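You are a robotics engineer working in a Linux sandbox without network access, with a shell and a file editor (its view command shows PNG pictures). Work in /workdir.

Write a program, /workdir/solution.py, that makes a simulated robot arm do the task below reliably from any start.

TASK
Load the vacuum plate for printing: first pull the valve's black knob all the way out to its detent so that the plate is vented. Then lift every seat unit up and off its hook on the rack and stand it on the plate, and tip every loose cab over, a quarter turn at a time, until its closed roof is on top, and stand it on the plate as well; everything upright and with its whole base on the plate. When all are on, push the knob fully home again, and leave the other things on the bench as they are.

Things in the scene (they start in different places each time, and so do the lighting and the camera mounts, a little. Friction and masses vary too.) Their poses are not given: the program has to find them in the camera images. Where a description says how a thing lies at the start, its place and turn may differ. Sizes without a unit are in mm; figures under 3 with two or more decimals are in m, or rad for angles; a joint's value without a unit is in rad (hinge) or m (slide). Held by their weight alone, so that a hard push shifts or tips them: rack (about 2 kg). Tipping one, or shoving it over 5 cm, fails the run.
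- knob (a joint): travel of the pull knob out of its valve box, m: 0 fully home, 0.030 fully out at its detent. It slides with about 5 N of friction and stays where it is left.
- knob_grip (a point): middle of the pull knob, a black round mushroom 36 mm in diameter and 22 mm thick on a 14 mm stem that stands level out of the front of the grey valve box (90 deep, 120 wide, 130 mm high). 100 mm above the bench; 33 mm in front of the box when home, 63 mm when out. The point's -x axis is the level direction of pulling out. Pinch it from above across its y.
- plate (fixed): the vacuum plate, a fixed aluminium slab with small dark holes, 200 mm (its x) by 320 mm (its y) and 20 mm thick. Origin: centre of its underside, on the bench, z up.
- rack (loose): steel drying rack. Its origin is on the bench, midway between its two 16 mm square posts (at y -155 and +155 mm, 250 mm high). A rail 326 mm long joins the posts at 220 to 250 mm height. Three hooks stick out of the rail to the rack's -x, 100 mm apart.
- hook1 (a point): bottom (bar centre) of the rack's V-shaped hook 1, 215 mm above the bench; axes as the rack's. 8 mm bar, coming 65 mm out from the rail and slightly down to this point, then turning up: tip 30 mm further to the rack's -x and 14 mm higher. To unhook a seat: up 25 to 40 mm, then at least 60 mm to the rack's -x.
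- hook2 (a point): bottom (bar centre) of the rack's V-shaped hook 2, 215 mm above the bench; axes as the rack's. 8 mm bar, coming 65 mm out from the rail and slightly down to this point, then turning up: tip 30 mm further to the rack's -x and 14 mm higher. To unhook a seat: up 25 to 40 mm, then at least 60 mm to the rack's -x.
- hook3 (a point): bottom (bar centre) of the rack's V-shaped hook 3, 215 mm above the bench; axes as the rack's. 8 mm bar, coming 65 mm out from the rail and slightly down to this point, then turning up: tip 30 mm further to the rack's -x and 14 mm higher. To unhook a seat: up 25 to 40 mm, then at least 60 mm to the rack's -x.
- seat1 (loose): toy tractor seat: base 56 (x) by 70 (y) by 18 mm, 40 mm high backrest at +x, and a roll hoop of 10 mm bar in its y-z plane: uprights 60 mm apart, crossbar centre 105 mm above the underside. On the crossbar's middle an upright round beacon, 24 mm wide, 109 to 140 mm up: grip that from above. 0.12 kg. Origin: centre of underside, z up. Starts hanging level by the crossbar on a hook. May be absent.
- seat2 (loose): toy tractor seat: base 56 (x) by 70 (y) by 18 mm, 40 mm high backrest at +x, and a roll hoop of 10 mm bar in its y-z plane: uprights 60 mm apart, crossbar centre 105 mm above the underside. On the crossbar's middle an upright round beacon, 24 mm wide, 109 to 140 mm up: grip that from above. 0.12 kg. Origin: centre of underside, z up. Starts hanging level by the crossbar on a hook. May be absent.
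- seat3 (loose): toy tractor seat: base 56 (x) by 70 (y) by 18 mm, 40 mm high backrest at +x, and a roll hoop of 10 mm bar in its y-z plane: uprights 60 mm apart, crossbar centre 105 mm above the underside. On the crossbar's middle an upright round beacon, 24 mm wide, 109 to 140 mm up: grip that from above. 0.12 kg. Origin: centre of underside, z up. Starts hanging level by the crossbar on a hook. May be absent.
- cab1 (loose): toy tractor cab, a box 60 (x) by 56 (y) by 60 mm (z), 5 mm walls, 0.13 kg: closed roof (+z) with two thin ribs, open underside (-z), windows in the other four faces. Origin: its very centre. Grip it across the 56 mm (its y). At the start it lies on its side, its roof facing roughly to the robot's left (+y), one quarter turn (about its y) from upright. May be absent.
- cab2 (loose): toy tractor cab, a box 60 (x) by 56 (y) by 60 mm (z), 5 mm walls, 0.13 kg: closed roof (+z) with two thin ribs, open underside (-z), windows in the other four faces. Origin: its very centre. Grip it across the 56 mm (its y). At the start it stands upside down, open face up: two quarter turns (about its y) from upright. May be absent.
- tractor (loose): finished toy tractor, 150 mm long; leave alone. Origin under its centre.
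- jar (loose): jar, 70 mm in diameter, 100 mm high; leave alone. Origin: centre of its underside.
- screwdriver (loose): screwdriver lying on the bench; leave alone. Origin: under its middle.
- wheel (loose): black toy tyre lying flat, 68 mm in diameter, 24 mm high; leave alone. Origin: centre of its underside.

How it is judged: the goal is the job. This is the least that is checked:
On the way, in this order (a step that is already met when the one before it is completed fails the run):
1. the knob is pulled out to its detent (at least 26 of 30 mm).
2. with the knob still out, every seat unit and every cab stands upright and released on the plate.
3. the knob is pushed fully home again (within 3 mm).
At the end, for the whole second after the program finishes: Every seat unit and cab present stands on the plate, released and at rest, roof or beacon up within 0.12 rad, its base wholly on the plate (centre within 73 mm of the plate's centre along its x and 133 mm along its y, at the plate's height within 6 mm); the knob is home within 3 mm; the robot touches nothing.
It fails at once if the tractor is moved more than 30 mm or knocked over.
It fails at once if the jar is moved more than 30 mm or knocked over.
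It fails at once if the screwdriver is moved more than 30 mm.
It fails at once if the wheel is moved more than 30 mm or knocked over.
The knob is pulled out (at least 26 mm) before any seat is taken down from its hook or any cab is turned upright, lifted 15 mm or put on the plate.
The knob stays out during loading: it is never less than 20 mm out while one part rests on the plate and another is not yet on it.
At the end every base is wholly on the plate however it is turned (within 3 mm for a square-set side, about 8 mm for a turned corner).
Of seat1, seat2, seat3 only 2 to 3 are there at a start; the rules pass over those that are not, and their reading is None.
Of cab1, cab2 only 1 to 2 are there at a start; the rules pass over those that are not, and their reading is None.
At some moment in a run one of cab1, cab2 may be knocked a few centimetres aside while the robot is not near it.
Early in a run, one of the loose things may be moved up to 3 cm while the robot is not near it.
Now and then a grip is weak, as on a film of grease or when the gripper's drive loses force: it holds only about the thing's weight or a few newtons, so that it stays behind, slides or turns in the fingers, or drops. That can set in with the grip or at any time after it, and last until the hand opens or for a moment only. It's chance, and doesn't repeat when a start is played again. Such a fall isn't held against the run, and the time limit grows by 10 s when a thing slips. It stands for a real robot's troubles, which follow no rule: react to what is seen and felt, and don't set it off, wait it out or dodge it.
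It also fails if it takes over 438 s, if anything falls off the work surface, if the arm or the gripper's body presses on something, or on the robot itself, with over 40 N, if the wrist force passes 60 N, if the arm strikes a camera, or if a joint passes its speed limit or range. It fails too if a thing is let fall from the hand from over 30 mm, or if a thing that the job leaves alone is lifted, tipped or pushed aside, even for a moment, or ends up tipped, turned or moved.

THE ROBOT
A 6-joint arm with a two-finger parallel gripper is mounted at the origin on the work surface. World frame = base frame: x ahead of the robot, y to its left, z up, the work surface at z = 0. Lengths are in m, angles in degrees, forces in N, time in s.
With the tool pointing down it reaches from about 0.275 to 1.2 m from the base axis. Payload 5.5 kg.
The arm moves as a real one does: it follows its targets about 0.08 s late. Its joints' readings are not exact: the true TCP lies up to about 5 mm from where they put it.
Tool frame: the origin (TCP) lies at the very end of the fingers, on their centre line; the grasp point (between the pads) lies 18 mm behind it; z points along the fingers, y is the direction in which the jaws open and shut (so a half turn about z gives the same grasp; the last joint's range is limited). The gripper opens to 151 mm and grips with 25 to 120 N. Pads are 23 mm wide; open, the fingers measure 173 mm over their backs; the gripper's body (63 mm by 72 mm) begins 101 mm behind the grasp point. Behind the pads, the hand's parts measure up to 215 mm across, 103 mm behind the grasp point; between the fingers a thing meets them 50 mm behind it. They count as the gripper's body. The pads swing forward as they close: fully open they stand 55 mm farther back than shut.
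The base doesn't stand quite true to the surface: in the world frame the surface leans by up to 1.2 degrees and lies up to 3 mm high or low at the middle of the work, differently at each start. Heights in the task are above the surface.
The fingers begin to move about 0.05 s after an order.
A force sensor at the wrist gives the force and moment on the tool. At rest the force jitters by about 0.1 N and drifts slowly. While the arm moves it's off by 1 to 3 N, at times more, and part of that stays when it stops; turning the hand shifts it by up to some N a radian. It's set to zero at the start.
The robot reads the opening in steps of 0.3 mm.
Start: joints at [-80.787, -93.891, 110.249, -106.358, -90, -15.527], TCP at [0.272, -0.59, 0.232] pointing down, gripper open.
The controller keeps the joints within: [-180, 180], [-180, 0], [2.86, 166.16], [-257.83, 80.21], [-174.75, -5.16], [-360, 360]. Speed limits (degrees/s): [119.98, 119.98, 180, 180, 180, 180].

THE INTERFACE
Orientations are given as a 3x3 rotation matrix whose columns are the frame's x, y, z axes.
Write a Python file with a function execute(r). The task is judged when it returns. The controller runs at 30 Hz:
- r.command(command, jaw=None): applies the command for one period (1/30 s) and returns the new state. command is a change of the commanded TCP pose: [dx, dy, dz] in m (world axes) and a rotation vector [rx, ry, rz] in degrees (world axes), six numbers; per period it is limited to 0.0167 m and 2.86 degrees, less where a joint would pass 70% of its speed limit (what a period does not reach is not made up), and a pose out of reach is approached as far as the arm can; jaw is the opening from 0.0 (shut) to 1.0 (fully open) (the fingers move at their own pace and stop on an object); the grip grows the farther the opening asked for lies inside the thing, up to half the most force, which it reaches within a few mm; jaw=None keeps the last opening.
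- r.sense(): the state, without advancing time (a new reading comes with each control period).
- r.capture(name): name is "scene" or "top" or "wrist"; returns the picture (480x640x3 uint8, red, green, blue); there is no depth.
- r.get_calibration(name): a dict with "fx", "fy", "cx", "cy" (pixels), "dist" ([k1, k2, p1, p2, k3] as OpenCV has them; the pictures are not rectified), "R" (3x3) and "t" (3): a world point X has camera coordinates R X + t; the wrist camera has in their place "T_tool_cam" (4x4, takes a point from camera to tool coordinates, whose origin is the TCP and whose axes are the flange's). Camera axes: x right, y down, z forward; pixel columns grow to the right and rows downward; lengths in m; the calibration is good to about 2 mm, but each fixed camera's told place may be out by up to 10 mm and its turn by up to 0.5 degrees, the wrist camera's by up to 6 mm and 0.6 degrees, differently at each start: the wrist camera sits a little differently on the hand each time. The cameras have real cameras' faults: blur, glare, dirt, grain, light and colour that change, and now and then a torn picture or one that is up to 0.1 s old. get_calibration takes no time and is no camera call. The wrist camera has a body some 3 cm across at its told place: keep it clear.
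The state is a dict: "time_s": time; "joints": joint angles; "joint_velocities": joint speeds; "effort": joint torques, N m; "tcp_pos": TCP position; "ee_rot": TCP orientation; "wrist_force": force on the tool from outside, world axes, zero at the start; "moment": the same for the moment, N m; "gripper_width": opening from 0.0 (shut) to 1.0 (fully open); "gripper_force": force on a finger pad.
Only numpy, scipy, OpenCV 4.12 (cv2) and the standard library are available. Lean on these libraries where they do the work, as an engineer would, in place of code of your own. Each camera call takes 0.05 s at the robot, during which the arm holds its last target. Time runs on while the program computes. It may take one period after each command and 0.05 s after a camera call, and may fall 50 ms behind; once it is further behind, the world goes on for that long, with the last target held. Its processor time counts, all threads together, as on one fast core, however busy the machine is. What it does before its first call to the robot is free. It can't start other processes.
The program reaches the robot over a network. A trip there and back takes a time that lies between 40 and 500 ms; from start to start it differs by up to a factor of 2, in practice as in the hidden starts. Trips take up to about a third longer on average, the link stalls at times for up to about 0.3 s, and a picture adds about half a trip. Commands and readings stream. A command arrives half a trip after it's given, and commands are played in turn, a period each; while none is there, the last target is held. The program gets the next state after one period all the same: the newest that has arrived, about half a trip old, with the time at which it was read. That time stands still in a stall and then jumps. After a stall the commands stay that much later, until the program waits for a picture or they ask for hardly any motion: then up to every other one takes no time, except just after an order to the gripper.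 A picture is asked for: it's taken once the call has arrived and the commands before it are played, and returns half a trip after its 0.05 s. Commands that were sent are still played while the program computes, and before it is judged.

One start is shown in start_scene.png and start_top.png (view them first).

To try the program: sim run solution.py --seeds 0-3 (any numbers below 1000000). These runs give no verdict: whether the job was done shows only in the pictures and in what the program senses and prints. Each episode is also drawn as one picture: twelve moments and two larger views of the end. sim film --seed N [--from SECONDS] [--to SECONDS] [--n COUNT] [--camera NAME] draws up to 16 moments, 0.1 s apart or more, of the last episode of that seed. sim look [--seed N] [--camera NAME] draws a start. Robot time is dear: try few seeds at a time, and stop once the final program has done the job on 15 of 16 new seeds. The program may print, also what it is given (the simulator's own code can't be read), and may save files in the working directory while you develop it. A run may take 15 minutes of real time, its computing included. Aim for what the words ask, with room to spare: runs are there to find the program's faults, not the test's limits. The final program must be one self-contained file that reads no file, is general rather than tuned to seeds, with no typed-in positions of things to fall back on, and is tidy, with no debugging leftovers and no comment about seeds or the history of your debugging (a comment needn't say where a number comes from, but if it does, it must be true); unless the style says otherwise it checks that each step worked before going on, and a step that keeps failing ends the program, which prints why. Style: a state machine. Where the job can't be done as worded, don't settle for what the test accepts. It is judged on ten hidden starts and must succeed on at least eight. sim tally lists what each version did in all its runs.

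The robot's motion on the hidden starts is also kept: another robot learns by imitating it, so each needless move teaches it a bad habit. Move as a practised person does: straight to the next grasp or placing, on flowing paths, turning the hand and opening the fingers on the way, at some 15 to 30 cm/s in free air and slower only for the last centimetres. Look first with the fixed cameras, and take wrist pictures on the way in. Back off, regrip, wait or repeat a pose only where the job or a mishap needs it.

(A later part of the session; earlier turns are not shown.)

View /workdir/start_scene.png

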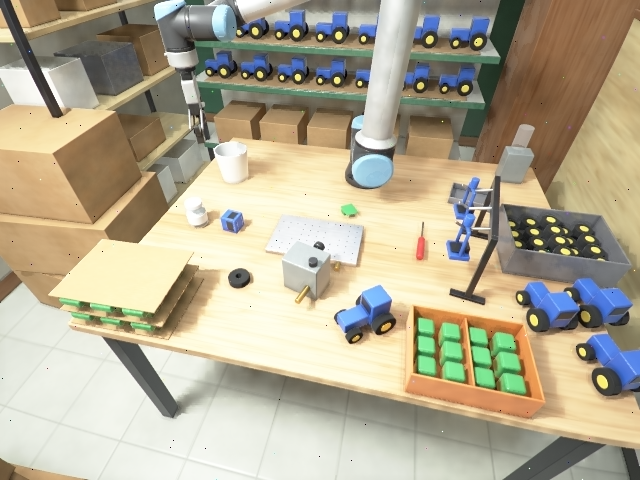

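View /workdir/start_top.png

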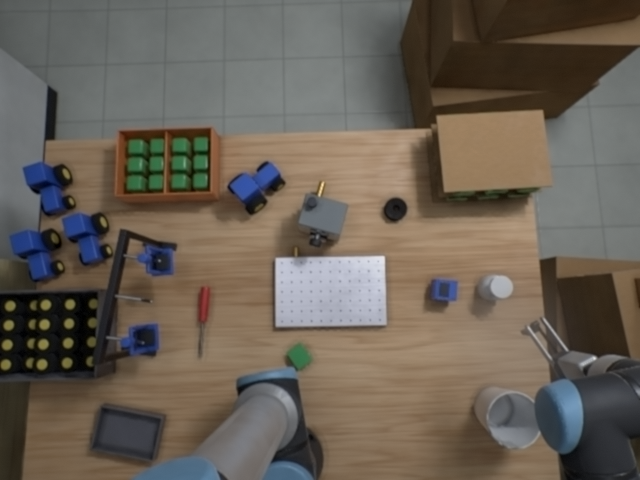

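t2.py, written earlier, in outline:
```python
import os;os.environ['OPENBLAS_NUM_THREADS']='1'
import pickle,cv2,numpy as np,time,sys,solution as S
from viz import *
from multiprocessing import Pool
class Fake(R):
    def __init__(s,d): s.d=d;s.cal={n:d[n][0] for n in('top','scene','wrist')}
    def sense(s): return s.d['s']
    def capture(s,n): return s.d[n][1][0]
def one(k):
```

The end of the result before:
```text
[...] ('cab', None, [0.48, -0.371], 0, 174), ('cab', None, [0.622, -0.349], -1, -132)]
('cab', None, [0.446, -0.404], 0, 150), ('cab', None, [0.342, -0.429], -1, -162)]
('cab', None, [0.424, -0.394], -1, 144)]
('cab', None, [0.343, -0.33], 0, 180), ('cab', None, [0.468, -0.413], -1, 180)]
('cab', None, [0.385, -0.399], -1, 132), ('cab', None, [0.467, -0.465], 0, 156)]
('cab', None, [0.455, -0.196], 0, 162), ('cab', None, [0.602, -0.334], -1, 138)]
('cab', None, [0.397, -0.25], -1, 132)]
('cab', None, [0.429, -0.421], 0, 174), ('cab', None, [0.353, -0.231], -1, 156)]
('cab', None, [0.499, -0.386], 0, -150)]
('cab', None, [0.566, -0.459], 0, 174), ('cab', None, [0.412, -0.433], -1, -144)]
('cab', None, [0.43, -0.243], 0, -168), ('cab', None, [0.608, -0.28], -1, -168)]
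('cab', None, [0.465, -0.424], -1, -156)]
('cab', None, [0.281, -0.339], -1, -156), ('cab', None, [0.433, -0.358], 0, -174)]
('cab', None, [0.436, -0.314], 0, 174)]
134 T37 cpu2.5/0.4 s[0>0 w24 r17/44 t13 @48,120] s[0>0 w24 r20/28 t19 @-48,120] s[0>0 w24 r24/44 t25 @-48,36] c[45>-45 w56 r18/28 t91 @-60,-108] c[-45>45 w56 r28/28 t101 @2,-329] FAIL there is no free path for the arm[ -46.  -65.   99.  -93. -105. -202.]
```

```bash
cd /workdir; python3 - <<'E'
import t2,solution as S,numpy as np,traceback
orig=S.Planner.route
def route(self,readings,leave,arrive,opening,skip=None,load=None):
    try: return orig(self,readings,leave,arrive,opening,skip,load)
    except S.Mishap:
        s=leave[-1][0];e=arrive[0][0];print([f.name for f in traceback.extract_stack()][-4:])
        for p in(s,e):
            c=S.hand_coordinates(p);q,ok=self.scene.readings_for(p[None]);print(c[:3].round(3),np.degrees(c[3:]).round(),np.degrees(q).round(),ok,self.room_at(q,opening,skip,load))
        raise
S.Planner.route=route;t2.one(134)
E
rm d/run_c4d8* ; sim run dbg.py --seeds 40-43 | grep -vE "pick|carry|choose|drawn"
```

```text
['one', 'carry', 'move', 'route']
[ 0.491 -0.396  0.049] [160. -35.  -0.] [[ -46.  -66.   98.  -90. -105.  158.]] [ True] [0.0353]
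[ 0.536 -0.166  0.066] [-74.  55.  -0.] [[-50. -66. 104. -75. -71.  14.]] [ True] [0.01434911]
seed 40: ran (104.89 s, 4.33 s of it while the program computed)
  peaks (forces smoothed over 0.04 s; joint_speed as a share of its limit): {'wrist_N': 58.65, 'joint_speed': 0.58}
  printed:
    /workdir/d/run_ff1d.pkl
      0.0 survey    sup 0.90 | q 0.97 1.03 0.41 0.69 0.51 0.50 |   g0
      1.4 find_knob sup 0.47 | q 0.63 |   g0
      5.2 work_knob sup  | q  |   g18
     10.3 aim       sup 0.85 | q 0.77 0.60 0.52 |   g0
     17.0 set_down  sup 0.80 | q  |  3.47 24.01 g19
     20.0 check     sup 0.83 | q  |   g0
     20.7 aim       sup 0.88 | q -0.84 0.75 0.64 |   g0
     27.2 set_down  sup 0.89 | q  |  2.90 23.91 g20
     30.1 check     sup 0.85 | q  |   g0
     30.8 aim       sup 0.90 | q -0.85 -0.91 0.73 |   g0
     38.4 set_down  sup 0.91 | q  |  3.85 24.29 g20
     41.5 check     sup 0.83 | q  |   g0
     42.8 aim       sup 0.76 | q [(0, 1.05), (3, 1.0), (6, 0.87), (9, 0.88)] |   g0
     49.7 recover   sup 0.92 | q [(0, 1.16), (6, 0.87)] |   g0
     52.3 aim       sup 0.95 | q [(0, 1.22), (6, 0.83)] |   g0
     58.8 set_down  sup 0.96 | q  |  1.57 23.53 g28
     61.5 check     sup 0.87 | q [(0, 1.3), (6, 0.77)] |   g0
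     62.3 aim       sup 0.97 | q [(0, 1.23), (6, 0.7)] |   g0
     71.2 recover   sup  | q  |   g21
     72.3 set_down  sup 0.52 | q  |  1.46 -0.81 g30
     73.7 check     sup 0.88 | q [(0, 0.46), (2, 1.0), (8, 0.78)] |   g0
     78.9 set_down  sup 0.84 | q  |  1.88 24.20 g27
     82.0 check     sup 0.81 | q [(0, 1.28), (6, 0.76)] |   g0
     88.3 set_down  sup 0.96 | q  |  -1.53 24.50 g27
     91.6 check     sup 0.98 | q [(0, 1.45), (6, 0.83)] |   g0
     92.3 find_knob sup 0.79 | q  |   g0
     94.7 inspect   sup  | q 0.84 0.61 |   g0
     95.4 work_knob sup  | q  |   g20
    101.3 withdraw  sup  | q 0.95 0.71 |   g0
    Done after 103.3 s: 5 parts stand on the plate.
seed 41: ran (76.54 s, 3.02 s of it while the program computed)
  peaks (forces smoothed over 0.04 s; joint_speed as a share of its limit): {'wrist_N': 26.69, 'joint_speed': 0.57}
  printed:
    /workdir/d/run_ebc2.pkl
      0.0 survey    sup 0.86 | q 0.78 1.12 0.60 0.77 0.72 -0.74 |   g0
      1.0 find_knob sup 0.73 | q 0.75 |   g0
      4.7 work_knob sup  | q  |   g19
      9.4 aim       sup 0.84 | q 0.57 0.62 -0.82 |   g0
     16.4 set_down  sup 0.71 | q  |  4.33 24.27 g19
     19.1 check     sup 0.70 | q  |   g0
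     19.6 aim       sup 0.86 | q 0.70 -0.86 -0.94 |   g0
     25.8 set_down  sup 0.79 | q  |  5.44 24.69 g19
     31.5 check     sup 0.70 | q  |   g0
     32.4 aim       sup 0.99 | q [(0, 0.77), (6, 1.26)] |   g0
     42.2 set_down  sup 0.82 | q  |  -0.81 27.08 g27
     45.7 check     sup 0.81 | q [(0, 1.28), (6, 0.87)] |   g0
     50.6 set_down  sup 1.00 | q  |  -2.30 26.82 g27
     54.0 check     sup 0.91 | q [(0, 1.38), (6, 0.77)] |   g0
     54.6 aim       sup 0.87 | q [(0, 1.14), (6, 0.85), (9, 0.73)] |   g0
     62.3 set_down  sup 0.97 | q  |  -0.64 24.03 g27
     64.9 check     sup 0.93 | q [(0, 1.42), (6, 0.81)] |   g0
     65.4 find_knob sup 0.80 | q  |   g0
     68.0 inspect   sup  | q 0.95 0.84 |   g0
     68.5 work_knob sup  | q  |   g20
     73.3 withdraw  sup  | q 0.94 |   g0
    Done after 75.0 s: 4 parts stand on the plate.
seed 42: ran (80.34 s, 3.57 s of it while the program computed)
  peaks (forces smoothed over 0.04 s; joint_speed as a share of its limit): {'wrist_N': 31.86, 'joint_speed': 0.58}
  printed:
    /workdir/d/run_b3cb.pkl
      0.0 survey    sup 0.93 | q 0.93 1.24 0.70 0.79 0.80 0.81 |   g0
      0.9 find_knob sup 0.51 | q 0.70 |   g0
      4.6 work_knob sup  | q  |   g18
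      9.6 aim       sup 0.76 | q 0.79 0.60 0.55 |   g0
     16.3 set_down  sup 0.68 | q  |  1.65 23.48 g19
     18.6 check     sup 0.67 | q  |   g0
     19.2 aim       sup 0.83 | q -0.94 0.69 0.59 |   g0
     27.4 set_down  sup 0.75 | q  |  3.63 23.30 g19
     29.6 check     sup 0.70 | q  |   g0
     30.1 aim       sup 0.83 | q -0.79 -0.96 0.71 |   g0
     38.1 set_down  sup 0.78 | q  |  3.21 23.26 g19
     40.4 check     sup 0.69 | q  |   g0
     41.3 aim       sup 0.89 | q [(0, 0.96), (6, 1.13)] |   g0
     49.7 set_down  sup 0.78 | q  |  0.57 24.77 g27
     52.5 check     sup 0.74 | q [(0, 1.2), (6, 0.77)] |   g0
     57.3 set_down  sup 1.00 | q  |  -1.45 24.72 g27
     60.0 check     sup 0.99 | q [(0, 1.46), (6, 1.01)] |   g0
     60.5 aim       sup 0.90 | q [(0, 1.18), (6, 0.75)] |   g0
     68.0 set_down  sup 0.87 | q  |  0.50 19.81 g27
     69.5 check     sup 0.87 | q [(0, 1.33), (6, 0.77)] |   g0
     70.1 find_knob sup 0.63 | q  |   g0
     73.3 inspect   sup  | q  |   g0
     73.3 work_knob sup  | q  |   g20
     77.6 withdraw  sup  | q  |   g0
    Done after 78.8 s: 5 parts stand on the plate.
seed 43: ran (89.45 s, 4.07 s of it while the program computed)
  peaks (forces smoothed over 0.04 s; joint_speed as a share of its limit): {'wrist_N': 31.61, 'joint_speed': 0.58}
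  printed:
    /workdir/d/run_1206.pkl
      0.0 survey    sup 0.94 | q 0.99 1.21 0.61 0.83 0.77 0.70 |   g0
      0.8 find_knob sup 0.80 | q 0.58 |   g0
      4.0 work_knob sup  | q  |   g19
      8.8 aim       sup 0.90 | q 0.71 0.63 0.55 |   g0
     15.7 set_down  sup 0.85 | q  |  2.89 23.80 g19
     18.1 check     sup 0.78 | q  |   g0
     18.6 aim       sup 0.80 | q -0.80 0.76 0.63 |   g0
     26.5 set_down  sup 0.89 | q  |  2.12 24.48 g19
     29.1 check     sup 0.81 | q  |   g0
     29.6 aim       sup 0.91 | q -0.60 -0.97 0.72 |   g0
     37.2 set_down  sup 0.87 | q  |  6.71 19.83 g18
     41.8 check     sup 0.75 | q  |   g0
     42.7 aim       sup 0.96 | q [(0, 0.82), (6, 1.18)] |   g0
     50.9 set_down  sup 0.91 | q  |  0.36 24.71 g27
     53.6 check     sup 0.91 | q [(0, 1.38), (6, 0.88)] |   g0
     59.1 recover   sup  | q  |   g20
     61.2 recover   sup  | q  |   g28
     62.3 set_down  sup 0.21 | q  |  None -0.65 g28
     63.3 check     sup 0.23 | q [(0, 0.15), (4, -0.08)] |   g0
    63.8 s, check: the cab does not rest as it was set down
     63.8 recover   sup  | q  |   g0
     66.4 aim       sup 0.31 | q [(0, 0.39), (3, 0.42)] |   g0
    68.5 s, aim: the cab is not where it was expected
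     68.5 recover   sup 0.98 | q [(0, 1.25)] |   g0
     70.5 aim       sup 0.94 | q [(0, 1.24), (6, 0.7)] |   g0
     75.8 set_down  sup 0.96 | q  |  0.66 23.60 g27
     78.0 check     sup 0.97 | q [(0, 1.45), (6, 0.62)] |   g0
     78.5 find_knob sup 0.73 | q  |   g0
     81.2 inspect   sup  | q 0.63 |   g0
     81.6 work_knob sup  | q  |   g19
     86.4 withdraw  sup  | q 0.64 |   g0
    Done after 88.0 s: 4 parts stand on the plate.
4 run
```

```bash
cd /workdir; cat > tr.py <<'E'
import pickle,numpy as np,sys,solution as S
from scipy.signal import find_peaks
np.set_printoptions(precision=1,suppress=True,linewidth=200)
cal,log,logs,_=pickle.load(open(f'd/run_{sys.argv[1]}.pkl','rb'))
t=np.array([x[1]['time_s'] for x in log]);F=np.array([np.linalg.norm(x[1]['wrist_force']) for x in log])
print([(round(float(t[i]),1),round(F[i])) for i in find_peaks(F,height=12,distance=25)[0]])
for a,b in zip(sys.argv[2::2],sys.argv[3::2]):
  for x in [x for x in log if float(a)<x[1]['time_s']<float(b)][::3]:
    s=x[1];T=np.eye(4);T[:3,:3]=s['ee_rot'];T[:3,3]=s['tcp_pos'];c=S.hand_coordinates(T)
    print('%.2f'%s['time_s'],c[:3]*1000,np.degrees(c[3:5]),s['wrist_force'],'w%.1f g%.1f'%(s['gripper_width']*151,s['gripper_force']))
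  print()
E
python3 tr.py ff1d 47 50 69 73.2; python3 tr.py 1206 57.4 63; python3 tr.py b3cb; python3 tr.py ebc2; python3 t3.py ff1d,1206 "x['t']>42 and x['t']<75 and x['state']!='recover' and (n=='ff1d' or x['t']>53)" >/dev/null
```

View /workdir/d/z.png

```text
[(9.8, 23), (61.6, 19), (70.5, 26), (73.8, 59), (82.1, 18), (101.4, 29)]
47.02 [ 523.1 -375.1   60.2] [107.1  55.1] [-0.6 -0.9 -0.5] w76.0 g0.0
47.12 [ 525.  -383.6   54. ] [107.3  55.1] [-0.6 -0.  -0. ] w76.0 g0.0
47.23 [ 526.8 -390.9   48.7] [107.3  55.1] [ 0.3 -0.6 -0.5] w76.0 g0.0
47.32 [ 528.6 -397.5   44. ] [107.3  55.1] [-0.4  0.  -0.3] w76.0 g0.0
47.42 [ 530.4 -404.6   38.9] [107.3  55.1] [-0.3 -0.   0.2] w76.0 g0.0
47.52 [ 532.3 -412.2   33.4] [107.3  55.1] [-0.1 -0.1 -0.1] w76.0 g0.0
47.61 [ 533.6 -417.3   29.8] [107.3  55.1] [-0.3 -0.5 -0.4] w76.0 g0.0
47.72 [ 534.6 -421.5   26.7] [107.3  55.1] [-0.1 -0.7 -0.5] w76.0 g0.0
47.83 [ 534.9 -422.7   25.8] [107.3  55.1] [-0.1 -0.1 -0.2] w76.0 g0.0
47.92 [ 534.9 -422.9   25.7] [107.3  55.1] [-0.2 -0.4 -0.3] w72.9 g0.0
48.02 [ 534.9 -422.8   25.7] [107.3  55.1] [-0.3 -0.4 -0.3] w60.2 g0.0
48.12 [ 535.  -422.8   25.7] [107.3  55.1] [ 1.  -0.1  0.2] w56.5 g0.4
48.23 [ 535.  -422.9   25.9] [107.3  55.1] [-0.5  0.4  1.2] w55.5 g26.1
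48.32 [ 535.  -422.9   25.9] [107.3  55.1] [-0.5  0.2  1.3] w55.5 g26.2
48.42 [ 535.  -422.9   25.8] [107.3  55.1] [-0.2 -0.3 -0.6] w55.8 g19.5
48.50 [ 535.  -422.9   25.8] [107.3  55.1] [-0.2 -0.5 -0.1] w56.0 g4.3
48.62 [ 535.  -422.9   25.8] [107.3  55.1] [-0.2 -0.3  0.1] w56.0 g3.8
48.73 [ 535.  -422.8   25.8] [107.3  55.1] [-0.1 -0.1 -0.6] w56.0 g3.8
48.83 [ 535.  -422.8   27.3] [107.3  55. ] [ 0.1  0.2 -1.2] w56.0 g3.8
48.92 [ 535.1 -422.6   33.2] [107.3  55. ] [-0.4 -0.5 -2. ] w56.0 g3.8
49.02 [ 535.2 -421.3   42.2] [107.2  54.5] [-0.7 -0.8 -1.2] w56.0 g3.3
49.12 [ 535.1 -416.1   50.6] [106.7  52.6] [-0.6 -0.7  0.3] w56.0 g2.3
49.23 [ 533.9 -404.9   54.4] [105.8  48.8] [-0.2 -0.5  0.6] w56.0 g3.7
49.32 [ 531.8 -392.1   55.1] [104.8  44.7] [-0.5 -1.2  0. ] w55.8 g3.8
49.42 [ 529.  -376.6   55.3] [103.7  39.6] [-0.4 -0.3 -0.4] w55.8 g3.8
49.52 [ 525.5 -357.8   55.3] [102.5  33.5] [-0.9  0.7 -0.6] w55.0 g0.0
49.62 [ 521.6 -338.4   55.5] [101.2  27.2] [0.6 0.1 0.3] w55.0 g0.0
49.73 [ 517.2 -317.2   56. ] [99.8 20.4] [-0.6  0.7  0.8] w55.0 g0.0
49.82 [ 513.  -296.9   56.7] [98.5 14. ] [-0.3  0.   0.1] w55.0 g0.0
49.92 [ 508.7 -275.8   57.7] [97.1  7.3] [-0.4 -0.1  0.4] w55.0 g0.0

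69.01 [ 428.6 -413.6   53.2] [ 49.5 -26.8] [-1.  -0.   0.2] w56.0 g3.2
69.12 [ 429.5 -413.6   52.6] [ 43.4 -22. ] [-1.1 -0.  -0.1] w56.0 g3.2
69.22 [ 430.3 -413.6   52.1] [ 37.8 -17.7] [-0.7 -0.9 -0.3] w56.0 g3.3
69.30 [ 430.9 -413.7   51.8] [ 33. -14.] [-0.3 -0.2 -0. ] w56.0 g3.3
69.41 [ 431.7 -414.    51.5] [26.8 -9.3] [-0.5 -0.4 -0.1] w56.0 g3.3
69.52 [ 432.5 -414.3   51.3] [20.6 -4.7] [-0.6  0.4  0.3] w56.0 g3.3
69.61 [ 433.3 -414.6   51.3] [15.3 -0.7] [-0.7  0.3 -0.1] w56.0 g3.2
69.71 [ 434.3 -415.    51.3] [9.5 3.6] [-1.   1.1  0.1] w56.0 g3.3
69.82 [ 435.4 -415.4   51.3] [3.3 8.2] [-0.5  0.6  0.5] w56.0 g3.3
69.91 [ 436.5 -415.7   51.3] [-2.  12.1] [0.2 0.2 0.8] w56.0 g3.3
70.02 [ 437.7 -416.1   51.3] [-8.3 16.7] [ 0.   1.6 10. ] w55.5 g15.4
70.11 [ 439.  -416.7   51.5] [-13.6  20.5] [-0.8  1.3 10.1] w55.5 g16.9
70.19 [ 439.9 -416.9   51.5] [-18.4  24.1] [-0.   1.9 12.2] w55.5 g17.3
70.30 [ 441.  -417.2   51.4] [-24.7  28.6] [-0.3  1.7 15.1] w55.5 g18.1
70.41 [ 442.1 -417.3   51.3] [-31.   33.2] [ 0.7  1.4 18.2] w55.5 g18.9
70.51 [ 443.  -417.2   51.2] [-36.8  37.4] [ 0.4  1.1 21.6] w55.5 g19.8
70.62 [ 443.3 -417.6   50.9] [-40.1  39.7] [ 0.3  2.2 16.1] w55.5 g20.1
70.72 [ 444.  -417.    51.2] [-44.   42.5] [ 0.8  1.2 17.5] w55.5 g20.7
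70.82 [ 444.4 -417.2   51.3] [-47.   44.7] [ 1.   1.7 21.5] w55.5 g21.6
70.92 [ 444.5 -417.4   51.2] [-47.9  45.3] [ 1.1  1.7 22.6] w55.5 g21.8
71.02 [ 444.1 -417.5   50.9] [-46.4  44.3] [ 1.1 -1.9 16.8] w55.5 g21.5
71.12 [ 443.4 -417.4   50.2] [-42.6  41.5] [ 1.3 -1.1  6.2] w55.5 g20.8
71.19 [ 442.8 -417.1   50.1] [-38.6  38.7] [0.8 0.8 5.4] w55.5 g20.6
71.32 [ 441.8 -416.9   50.5] [-31.3  33.5] [0.6 1.3 6.4] w55.5 g20.6
71.41 [ 441.  -416.8   50.9] [-26.   29.6] [0.9 1.5 6.6] w55.5 g20.6
71.52 [ 440.  -416.8   51.2] [-19.7  25. ] [0.4 1.4 7.6] w55.5 g20.7
71.62 [ 439.  -416.6   51.4] [-13.9  20.8] [0.5 2.  8.5] w55.5 g20.8
71.72 [ 437.8 -416.1   51.8] [-9.6 17.7] [-2.8  2.8  9.5] w55.5 g20.9
71.82 [ 437.8 -416.2   51.9] [-9.5 17.6] [-0.8  1.2  9.3] w55.5 g21.0
71.91 [ 438.2 -416.6   51.7] [-11.3  18.9] [ 0.2 -0.9  5. ] w55.5 g20.6
72.01 [ 438.9 -416.4   51. ] [-15.4  21.9] [-0.6  0.2 -0.6] w55.5 g20.1
72.12 [ 440.  -416.5   50.6] [-21.3  26.2] [ 0.  -0.5 -1.3] w55.5 g20.1
72.22 [ 441.1 -416.7   50.3] [-27.1  30.4] [ 0.1  0.3 -1.1] w55.5 g20.1
72.31 [ 442.  -416.8   50.2] [-32.4  34.3] [ 1.  -0.9 -0.8] w55.5 g20.1
72.41 [ 443.  -416.8   50.1] [-38.2  38.4] [ 3.  -0.2 14.4] w55.5 g21.4
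73.02 [ 444.8 -417.7   51.6] [-48.4  45.5] [ 0.8 -3.1 18.3] w55.5 g22.4
73.12 [ 444.8 -417.8   51.6] [-48.4  45.5] [ 0.7 -3.  18.4] w55.5 g22.4

[(8.4, 22), (53.5, 15), (58.5, 28), (60.5, 23), (63.3, 32), (74.6, 19), (78.0, 13), (86.3, 26)]
57.45 [ 433.5 -281.8   45.3] [84.8 42.9] [-1.5  0.1 -1.4] w56.0 g1.5
57.55 [ 439.4 -270.3   50.4] [85.3 38.2] [-1.3  0.2 -0.4] w56.0 g2.3
57.65 [ 447.  -253.6   53.1] [85.9 31.6] [-0.4 -0.8  0.5] w55.2 g15.5
57.75 [ 455.2 -235.2   55.4] [86.5 24.5] [-1.3 -1.2  2.6] w55.2 g15.7
57.85 [ 463.2 -216.3   57.5] [87.1 17.3] [-0.6 -1.5  2.4] w55.2 g15.8
57.95 [ 471.3 -197.4   59.6] [87.8 10.1] [-1.5 -1.2  2.8] w55.2 g16.0
58.05 [ 479.5 -178.5   61.3] [88.4  3. ] [-1.4 -1.   3.5] w55.2 g16.1
58.14 [ 487.1 -161.2   62.4] [89.  -3.6] [-1.1 -1.9  4.7] w55.2 g16.2
58.25 [ 496.1 -140.9   62.9] [ 89.7 -11.4] [-1.4 -2.6  7.3] w55.2 g16.7
58.35 [ 505.  -123.3   63.8] [ 90.4 -18.5] [-5.5 -7.8 19.2] w55.2 g19.9
58.44 [ 512.6 -105.7   63.9] [ 91.  -25.1] [-3.3 -3.8 13.4] w55.2 g20.8
58.55 [517.2 -94.8  63.3] [ 91.2 -29.4] [ 6.5 10.3 24.7] w55.2 g22.1
58.64 [ 511.2 -107.7   62.8] [ 90.8 -24.3] [ 1.2  3.1 10.8] w55.2 g21.2
58.75 [ 501.9 -127.2   62.6] [ 90.1 -16.6] [-0.8  0.  -0.5] w55.2 g20.4
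58.85 [ 493.4 -145.7   62.3] [89.5 -9.4] [-1.4 -0.3 -0.2] w55.2 g20.4
58.94 [ 485.8 -163.    61.8] [88.9 -2.9] [-0.8 -1.  -0.4] w55.2 g20.4
59.03 [ 478.3 -180.3   60.8] [88.3  3.7] [-1.5  0.4  0.1] w55.2 g20.4
59.15 [ 468.7 -202.4   58.7] [87.6 12.1] [0.  0.1 0.1] w55.2 g20.4
59.25 [ 460.7 -221.4   56.6] [87.  19.3] [-0.4 -0.8  0.1] w55.2 g20.4
59.35 [ 453.7 -234.4   54.4] [86.5 24.5] [-1.9  1.1 -3.1] w55.2 g20.4
59.45 [ 453.8 -234.8   54.3] [86.5 24.7] [-0.6  0.4 -1.5] w55.2 g20.4
59.55 [ 456.9 -228.5   54.2] [86.8 22.1] [-0.9  0.7 -1.7] w55.2 g20.4
59.65 [ 463.  -215.1   54.4] [87.3 16.8] [-0.  -0.1 -0.8] w55.2 g20.4
59.75 [ 471.  -197.5   56.2] [87.9 10. ] [-0.8 -0.6 -0.4] w55.2 g20.4
59.84 [ 478.6 -180.3   58.2] [88.5  3.5] [-1.5 -0.8 -0.3] w55.2 g20.4
59.95 [ 487.6 -159.9   60.5] [89.2 -4.3] [-1.5 -0.3 -0.9] w55.2 g20.4
60.04 [ 495.2 -142.5   61.8] [ 89.7 -10.9] [-0.8 -0.2 -0.7] w55.2 g20.4
60.15 [ 504.2 -122.1   62.7] [ 90.4 -18.7] [ 0.1  0.1 -0.2] w55.2 g20.4
60.25 [ 512.7 -103.9   63.1] [ 91.1 -25.8] [-2.7 -6.2  0.8] w55.2 g21.3
60.35 [521.2 -85.5  63.6] [ 91.7 -32.9] [-4.8 -4.6 15.9] w55.2 g24.6
60.45 [529.1 -69.9  64.7] [ 92.2 -39.1] [-2.5 -6.1 18.7] w55.2 g27.3
60.55 [534.  -60.4  65.3] [ 92.5 -43. ] [-3.1 -5.6 21.8] w55.2 g29.1
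60.65 [535.7 -57.1  65.5] [ 92.6 -44.3] [-3.1 -5.5 21.5] w55.2 g29.6
60.74 [535.3 -57.8  65.5] [ 92.6 -44. ] [ 2.6  3.6 12.9] w55.2 g28.4
60.85 [530.7 -64.7  64.2] [ 92.3 -41. ] [ 0.   0.1 -1.7] w55.2 g27.6
60.94 [524.4 -77.   63.3] [ 91.9 -36.1] [-0.5 -0.6 -1.5] w55.2 g27.6
61.05 [515.7 -96.1  62.9] [ 91.3 -28.6] [-0.1 -0.3 -0.8] w55.2 g27.6
61.14 [ 508.1 -113.3   62.7] [ 90.7 -22.1] [-0.  -0.7 -0.9] w55.2 g27.6
61.25 [ 499.1 -133.7   62.3] [ 90.  -14.3] [-1.1  0.1 -0.5] w55.2 g27.6
61.35 [ 490.8 -152.6   61.1] [89.4 -7.1] [-1.1 -0.3  0.4] w55.2 g27.6
61.45 [ 482.9 -170.1   59.5] [88.8 -0.4] [-2.   1.9 -1.3] w55.2 g27.6
61.55 [ 481.  -173.1   59. ] [88.7  1. ] [-1.1  0.3 -1.3] w55.2 g27.6
61.64 [ 482.7 -169.5   58.9] [88.8 -0.4] [-1.4 -0.3 -1.3] w55.2 g27.6
61.75 [ 487.9 -157.2   58.9] [89.3 -5.1] [-1.5 -0.6 -0.2] w55.2 g27.6
61.84 [ 494.7 -141.7   59.9] [ 89.9 -11. ] [-0.5 -0.  -0.3] w55.2 g27.6
61.95 [ 503.8 -121.8   61.6] [ 90.5 -18.7] [-0.9  0.3 -1.3] w55.2 g27.6
62.04 [ 511.6 -104.7   62.7] [ 91.1 -25.3] [-0.6  0.6 -0.4] w55.2 g27.6
62.15 [520.7 -84.7  63.4] [ 91.7 -33. ] [-0.4 -1.1 -1.2] w55.2 g27.6
62.25 [528.2 -69.1  63.9] [ 92.2 -39.2] [-0.4 -1.3 -1.5] w55.2 g27.6
62.34 [533.1 -60.4  64.7] [ 92.4 -42.8] [-3.4 -5.  18.6] w55.2 g29.3
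62.45 [535.7 -57.   65.5] [ 92.6 -44.4] [-3.5 -5.3 22.6] w55.2 g29.7
62.83 [536.1 -56.2  65.8] [ 92.6 -44.6] [-1.1 -4.  15.9] w55.2 g29.1
62.94 [536.1 -56.2  65.8] [ 92.6 -44.6] [-1. -4. 16.] w55.2 g29.1

[(9.2, 27), (52.4, 18), (60.0, 21), (68.6, 13), (77.6, 33)]
[(9.0, 23), (45.7, 19), (54.0, 22), (64.9, 20), (73.3, 28)]
```

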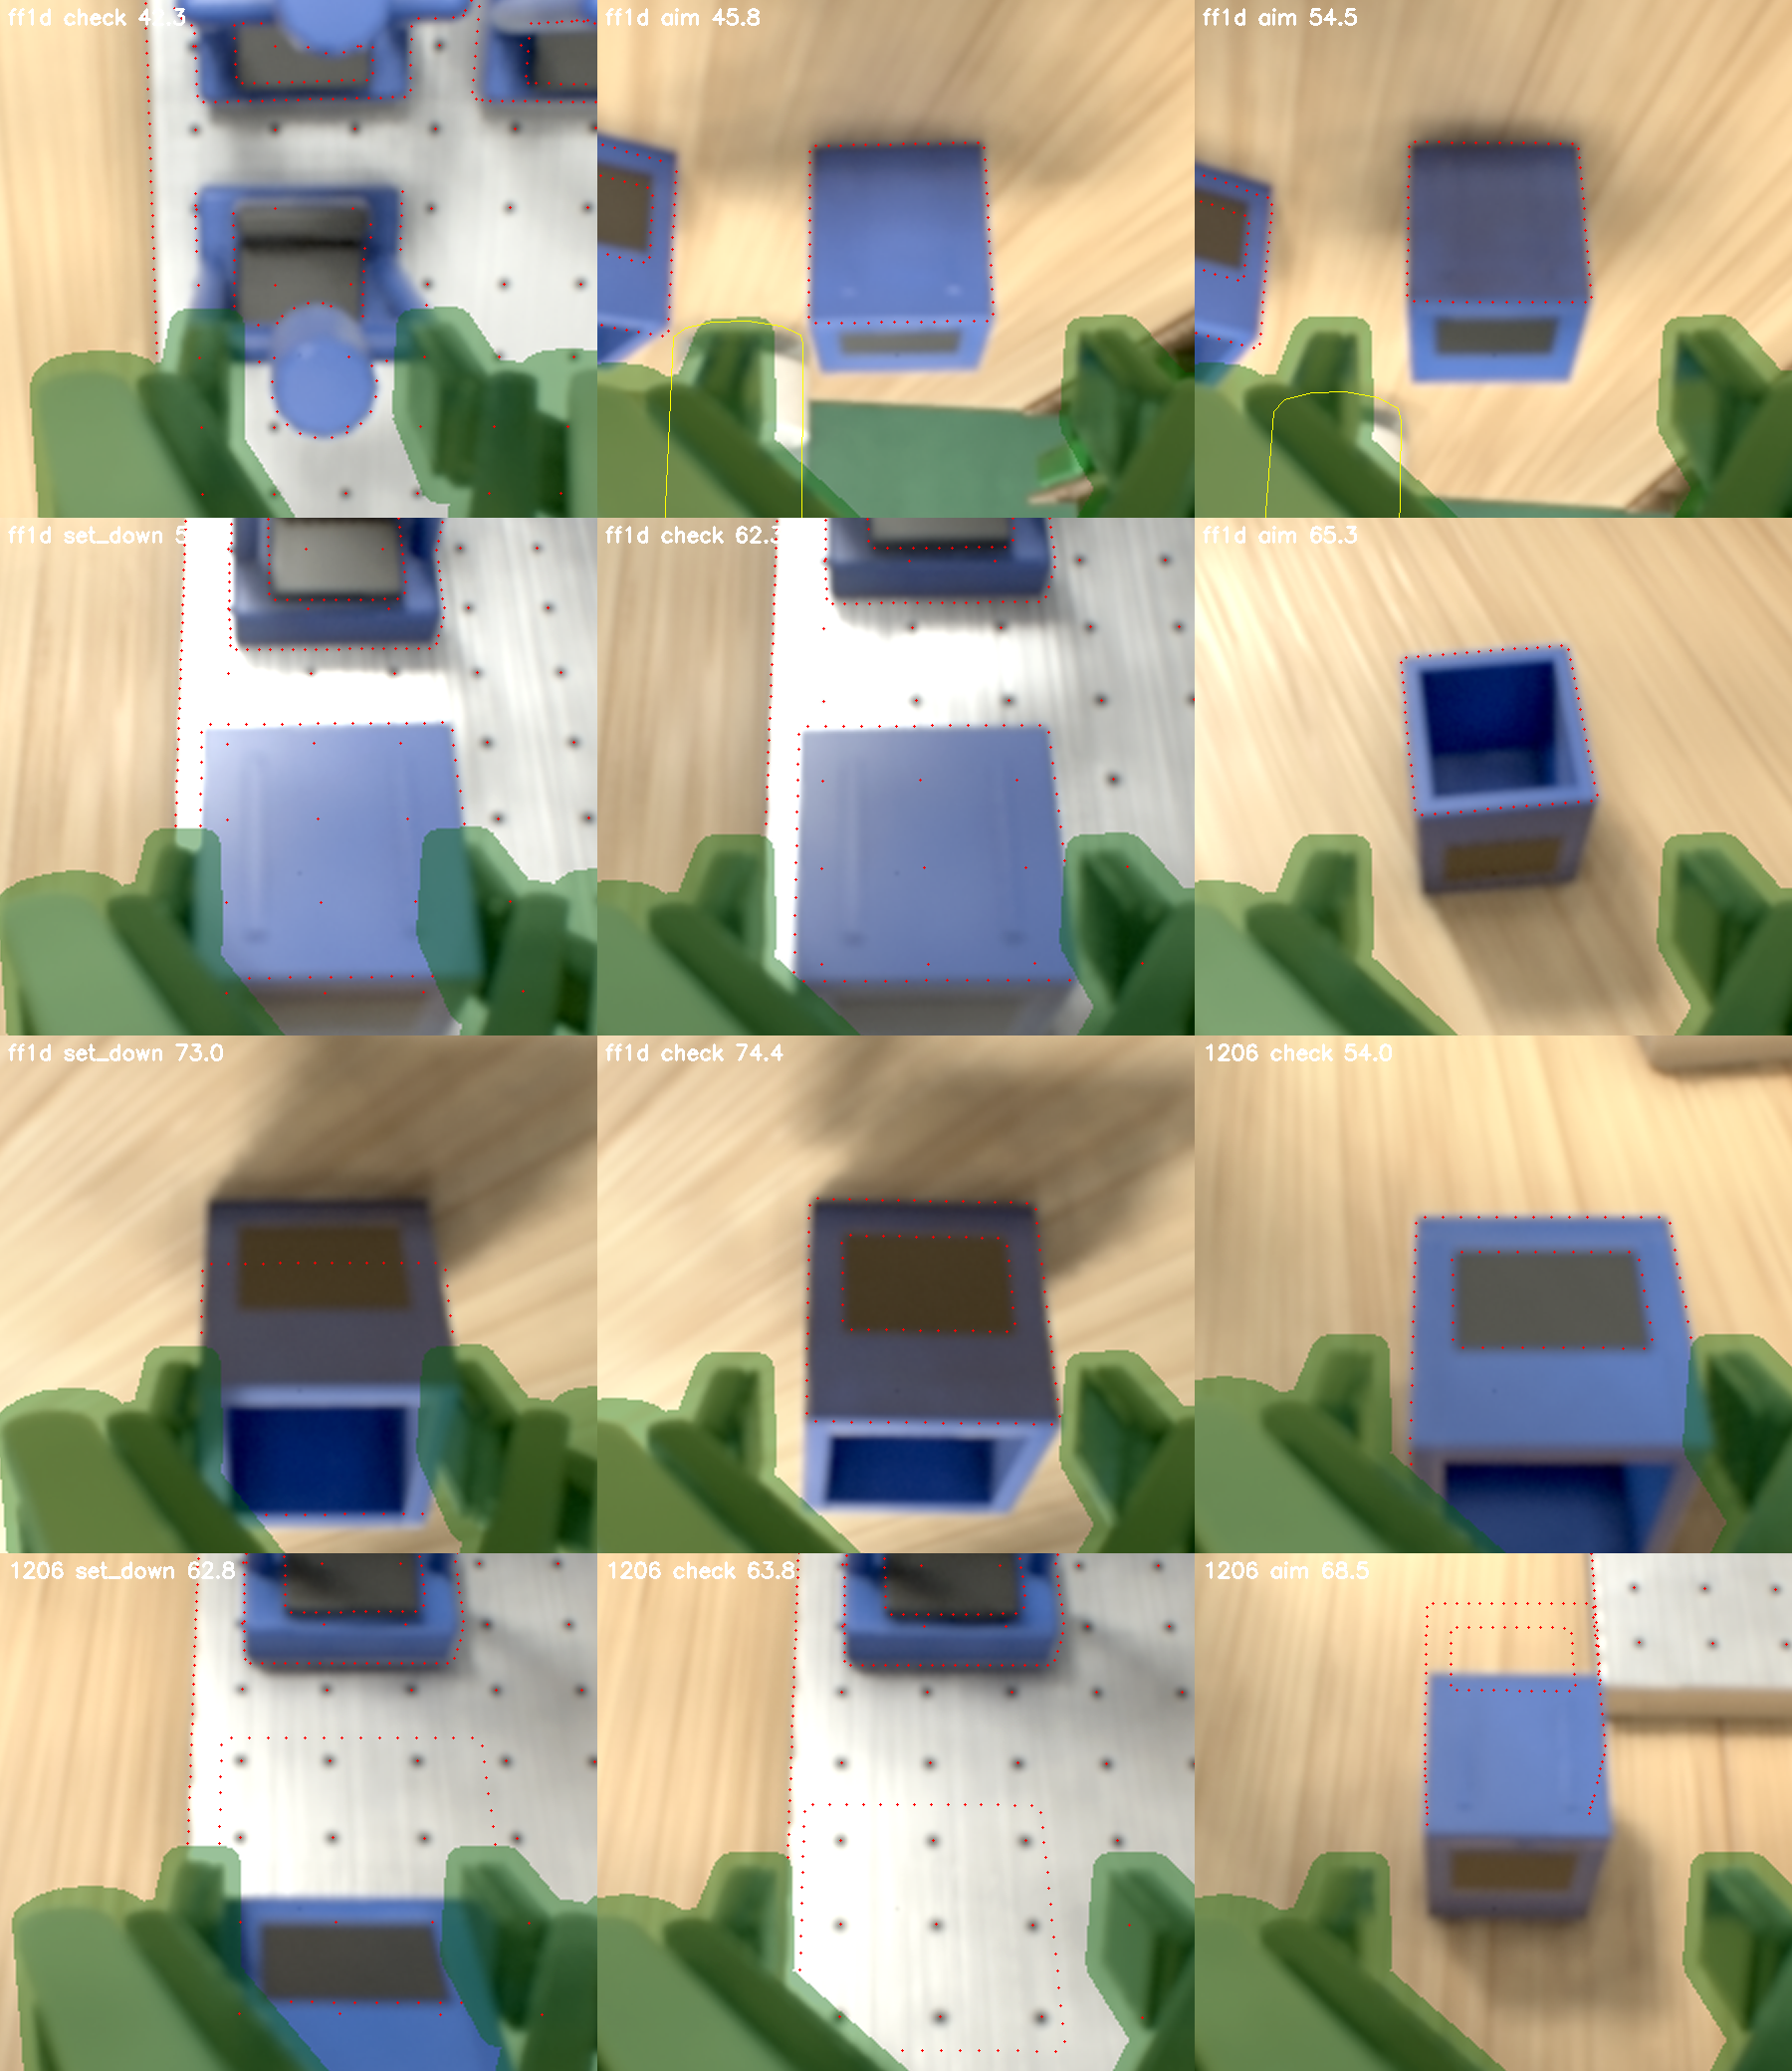

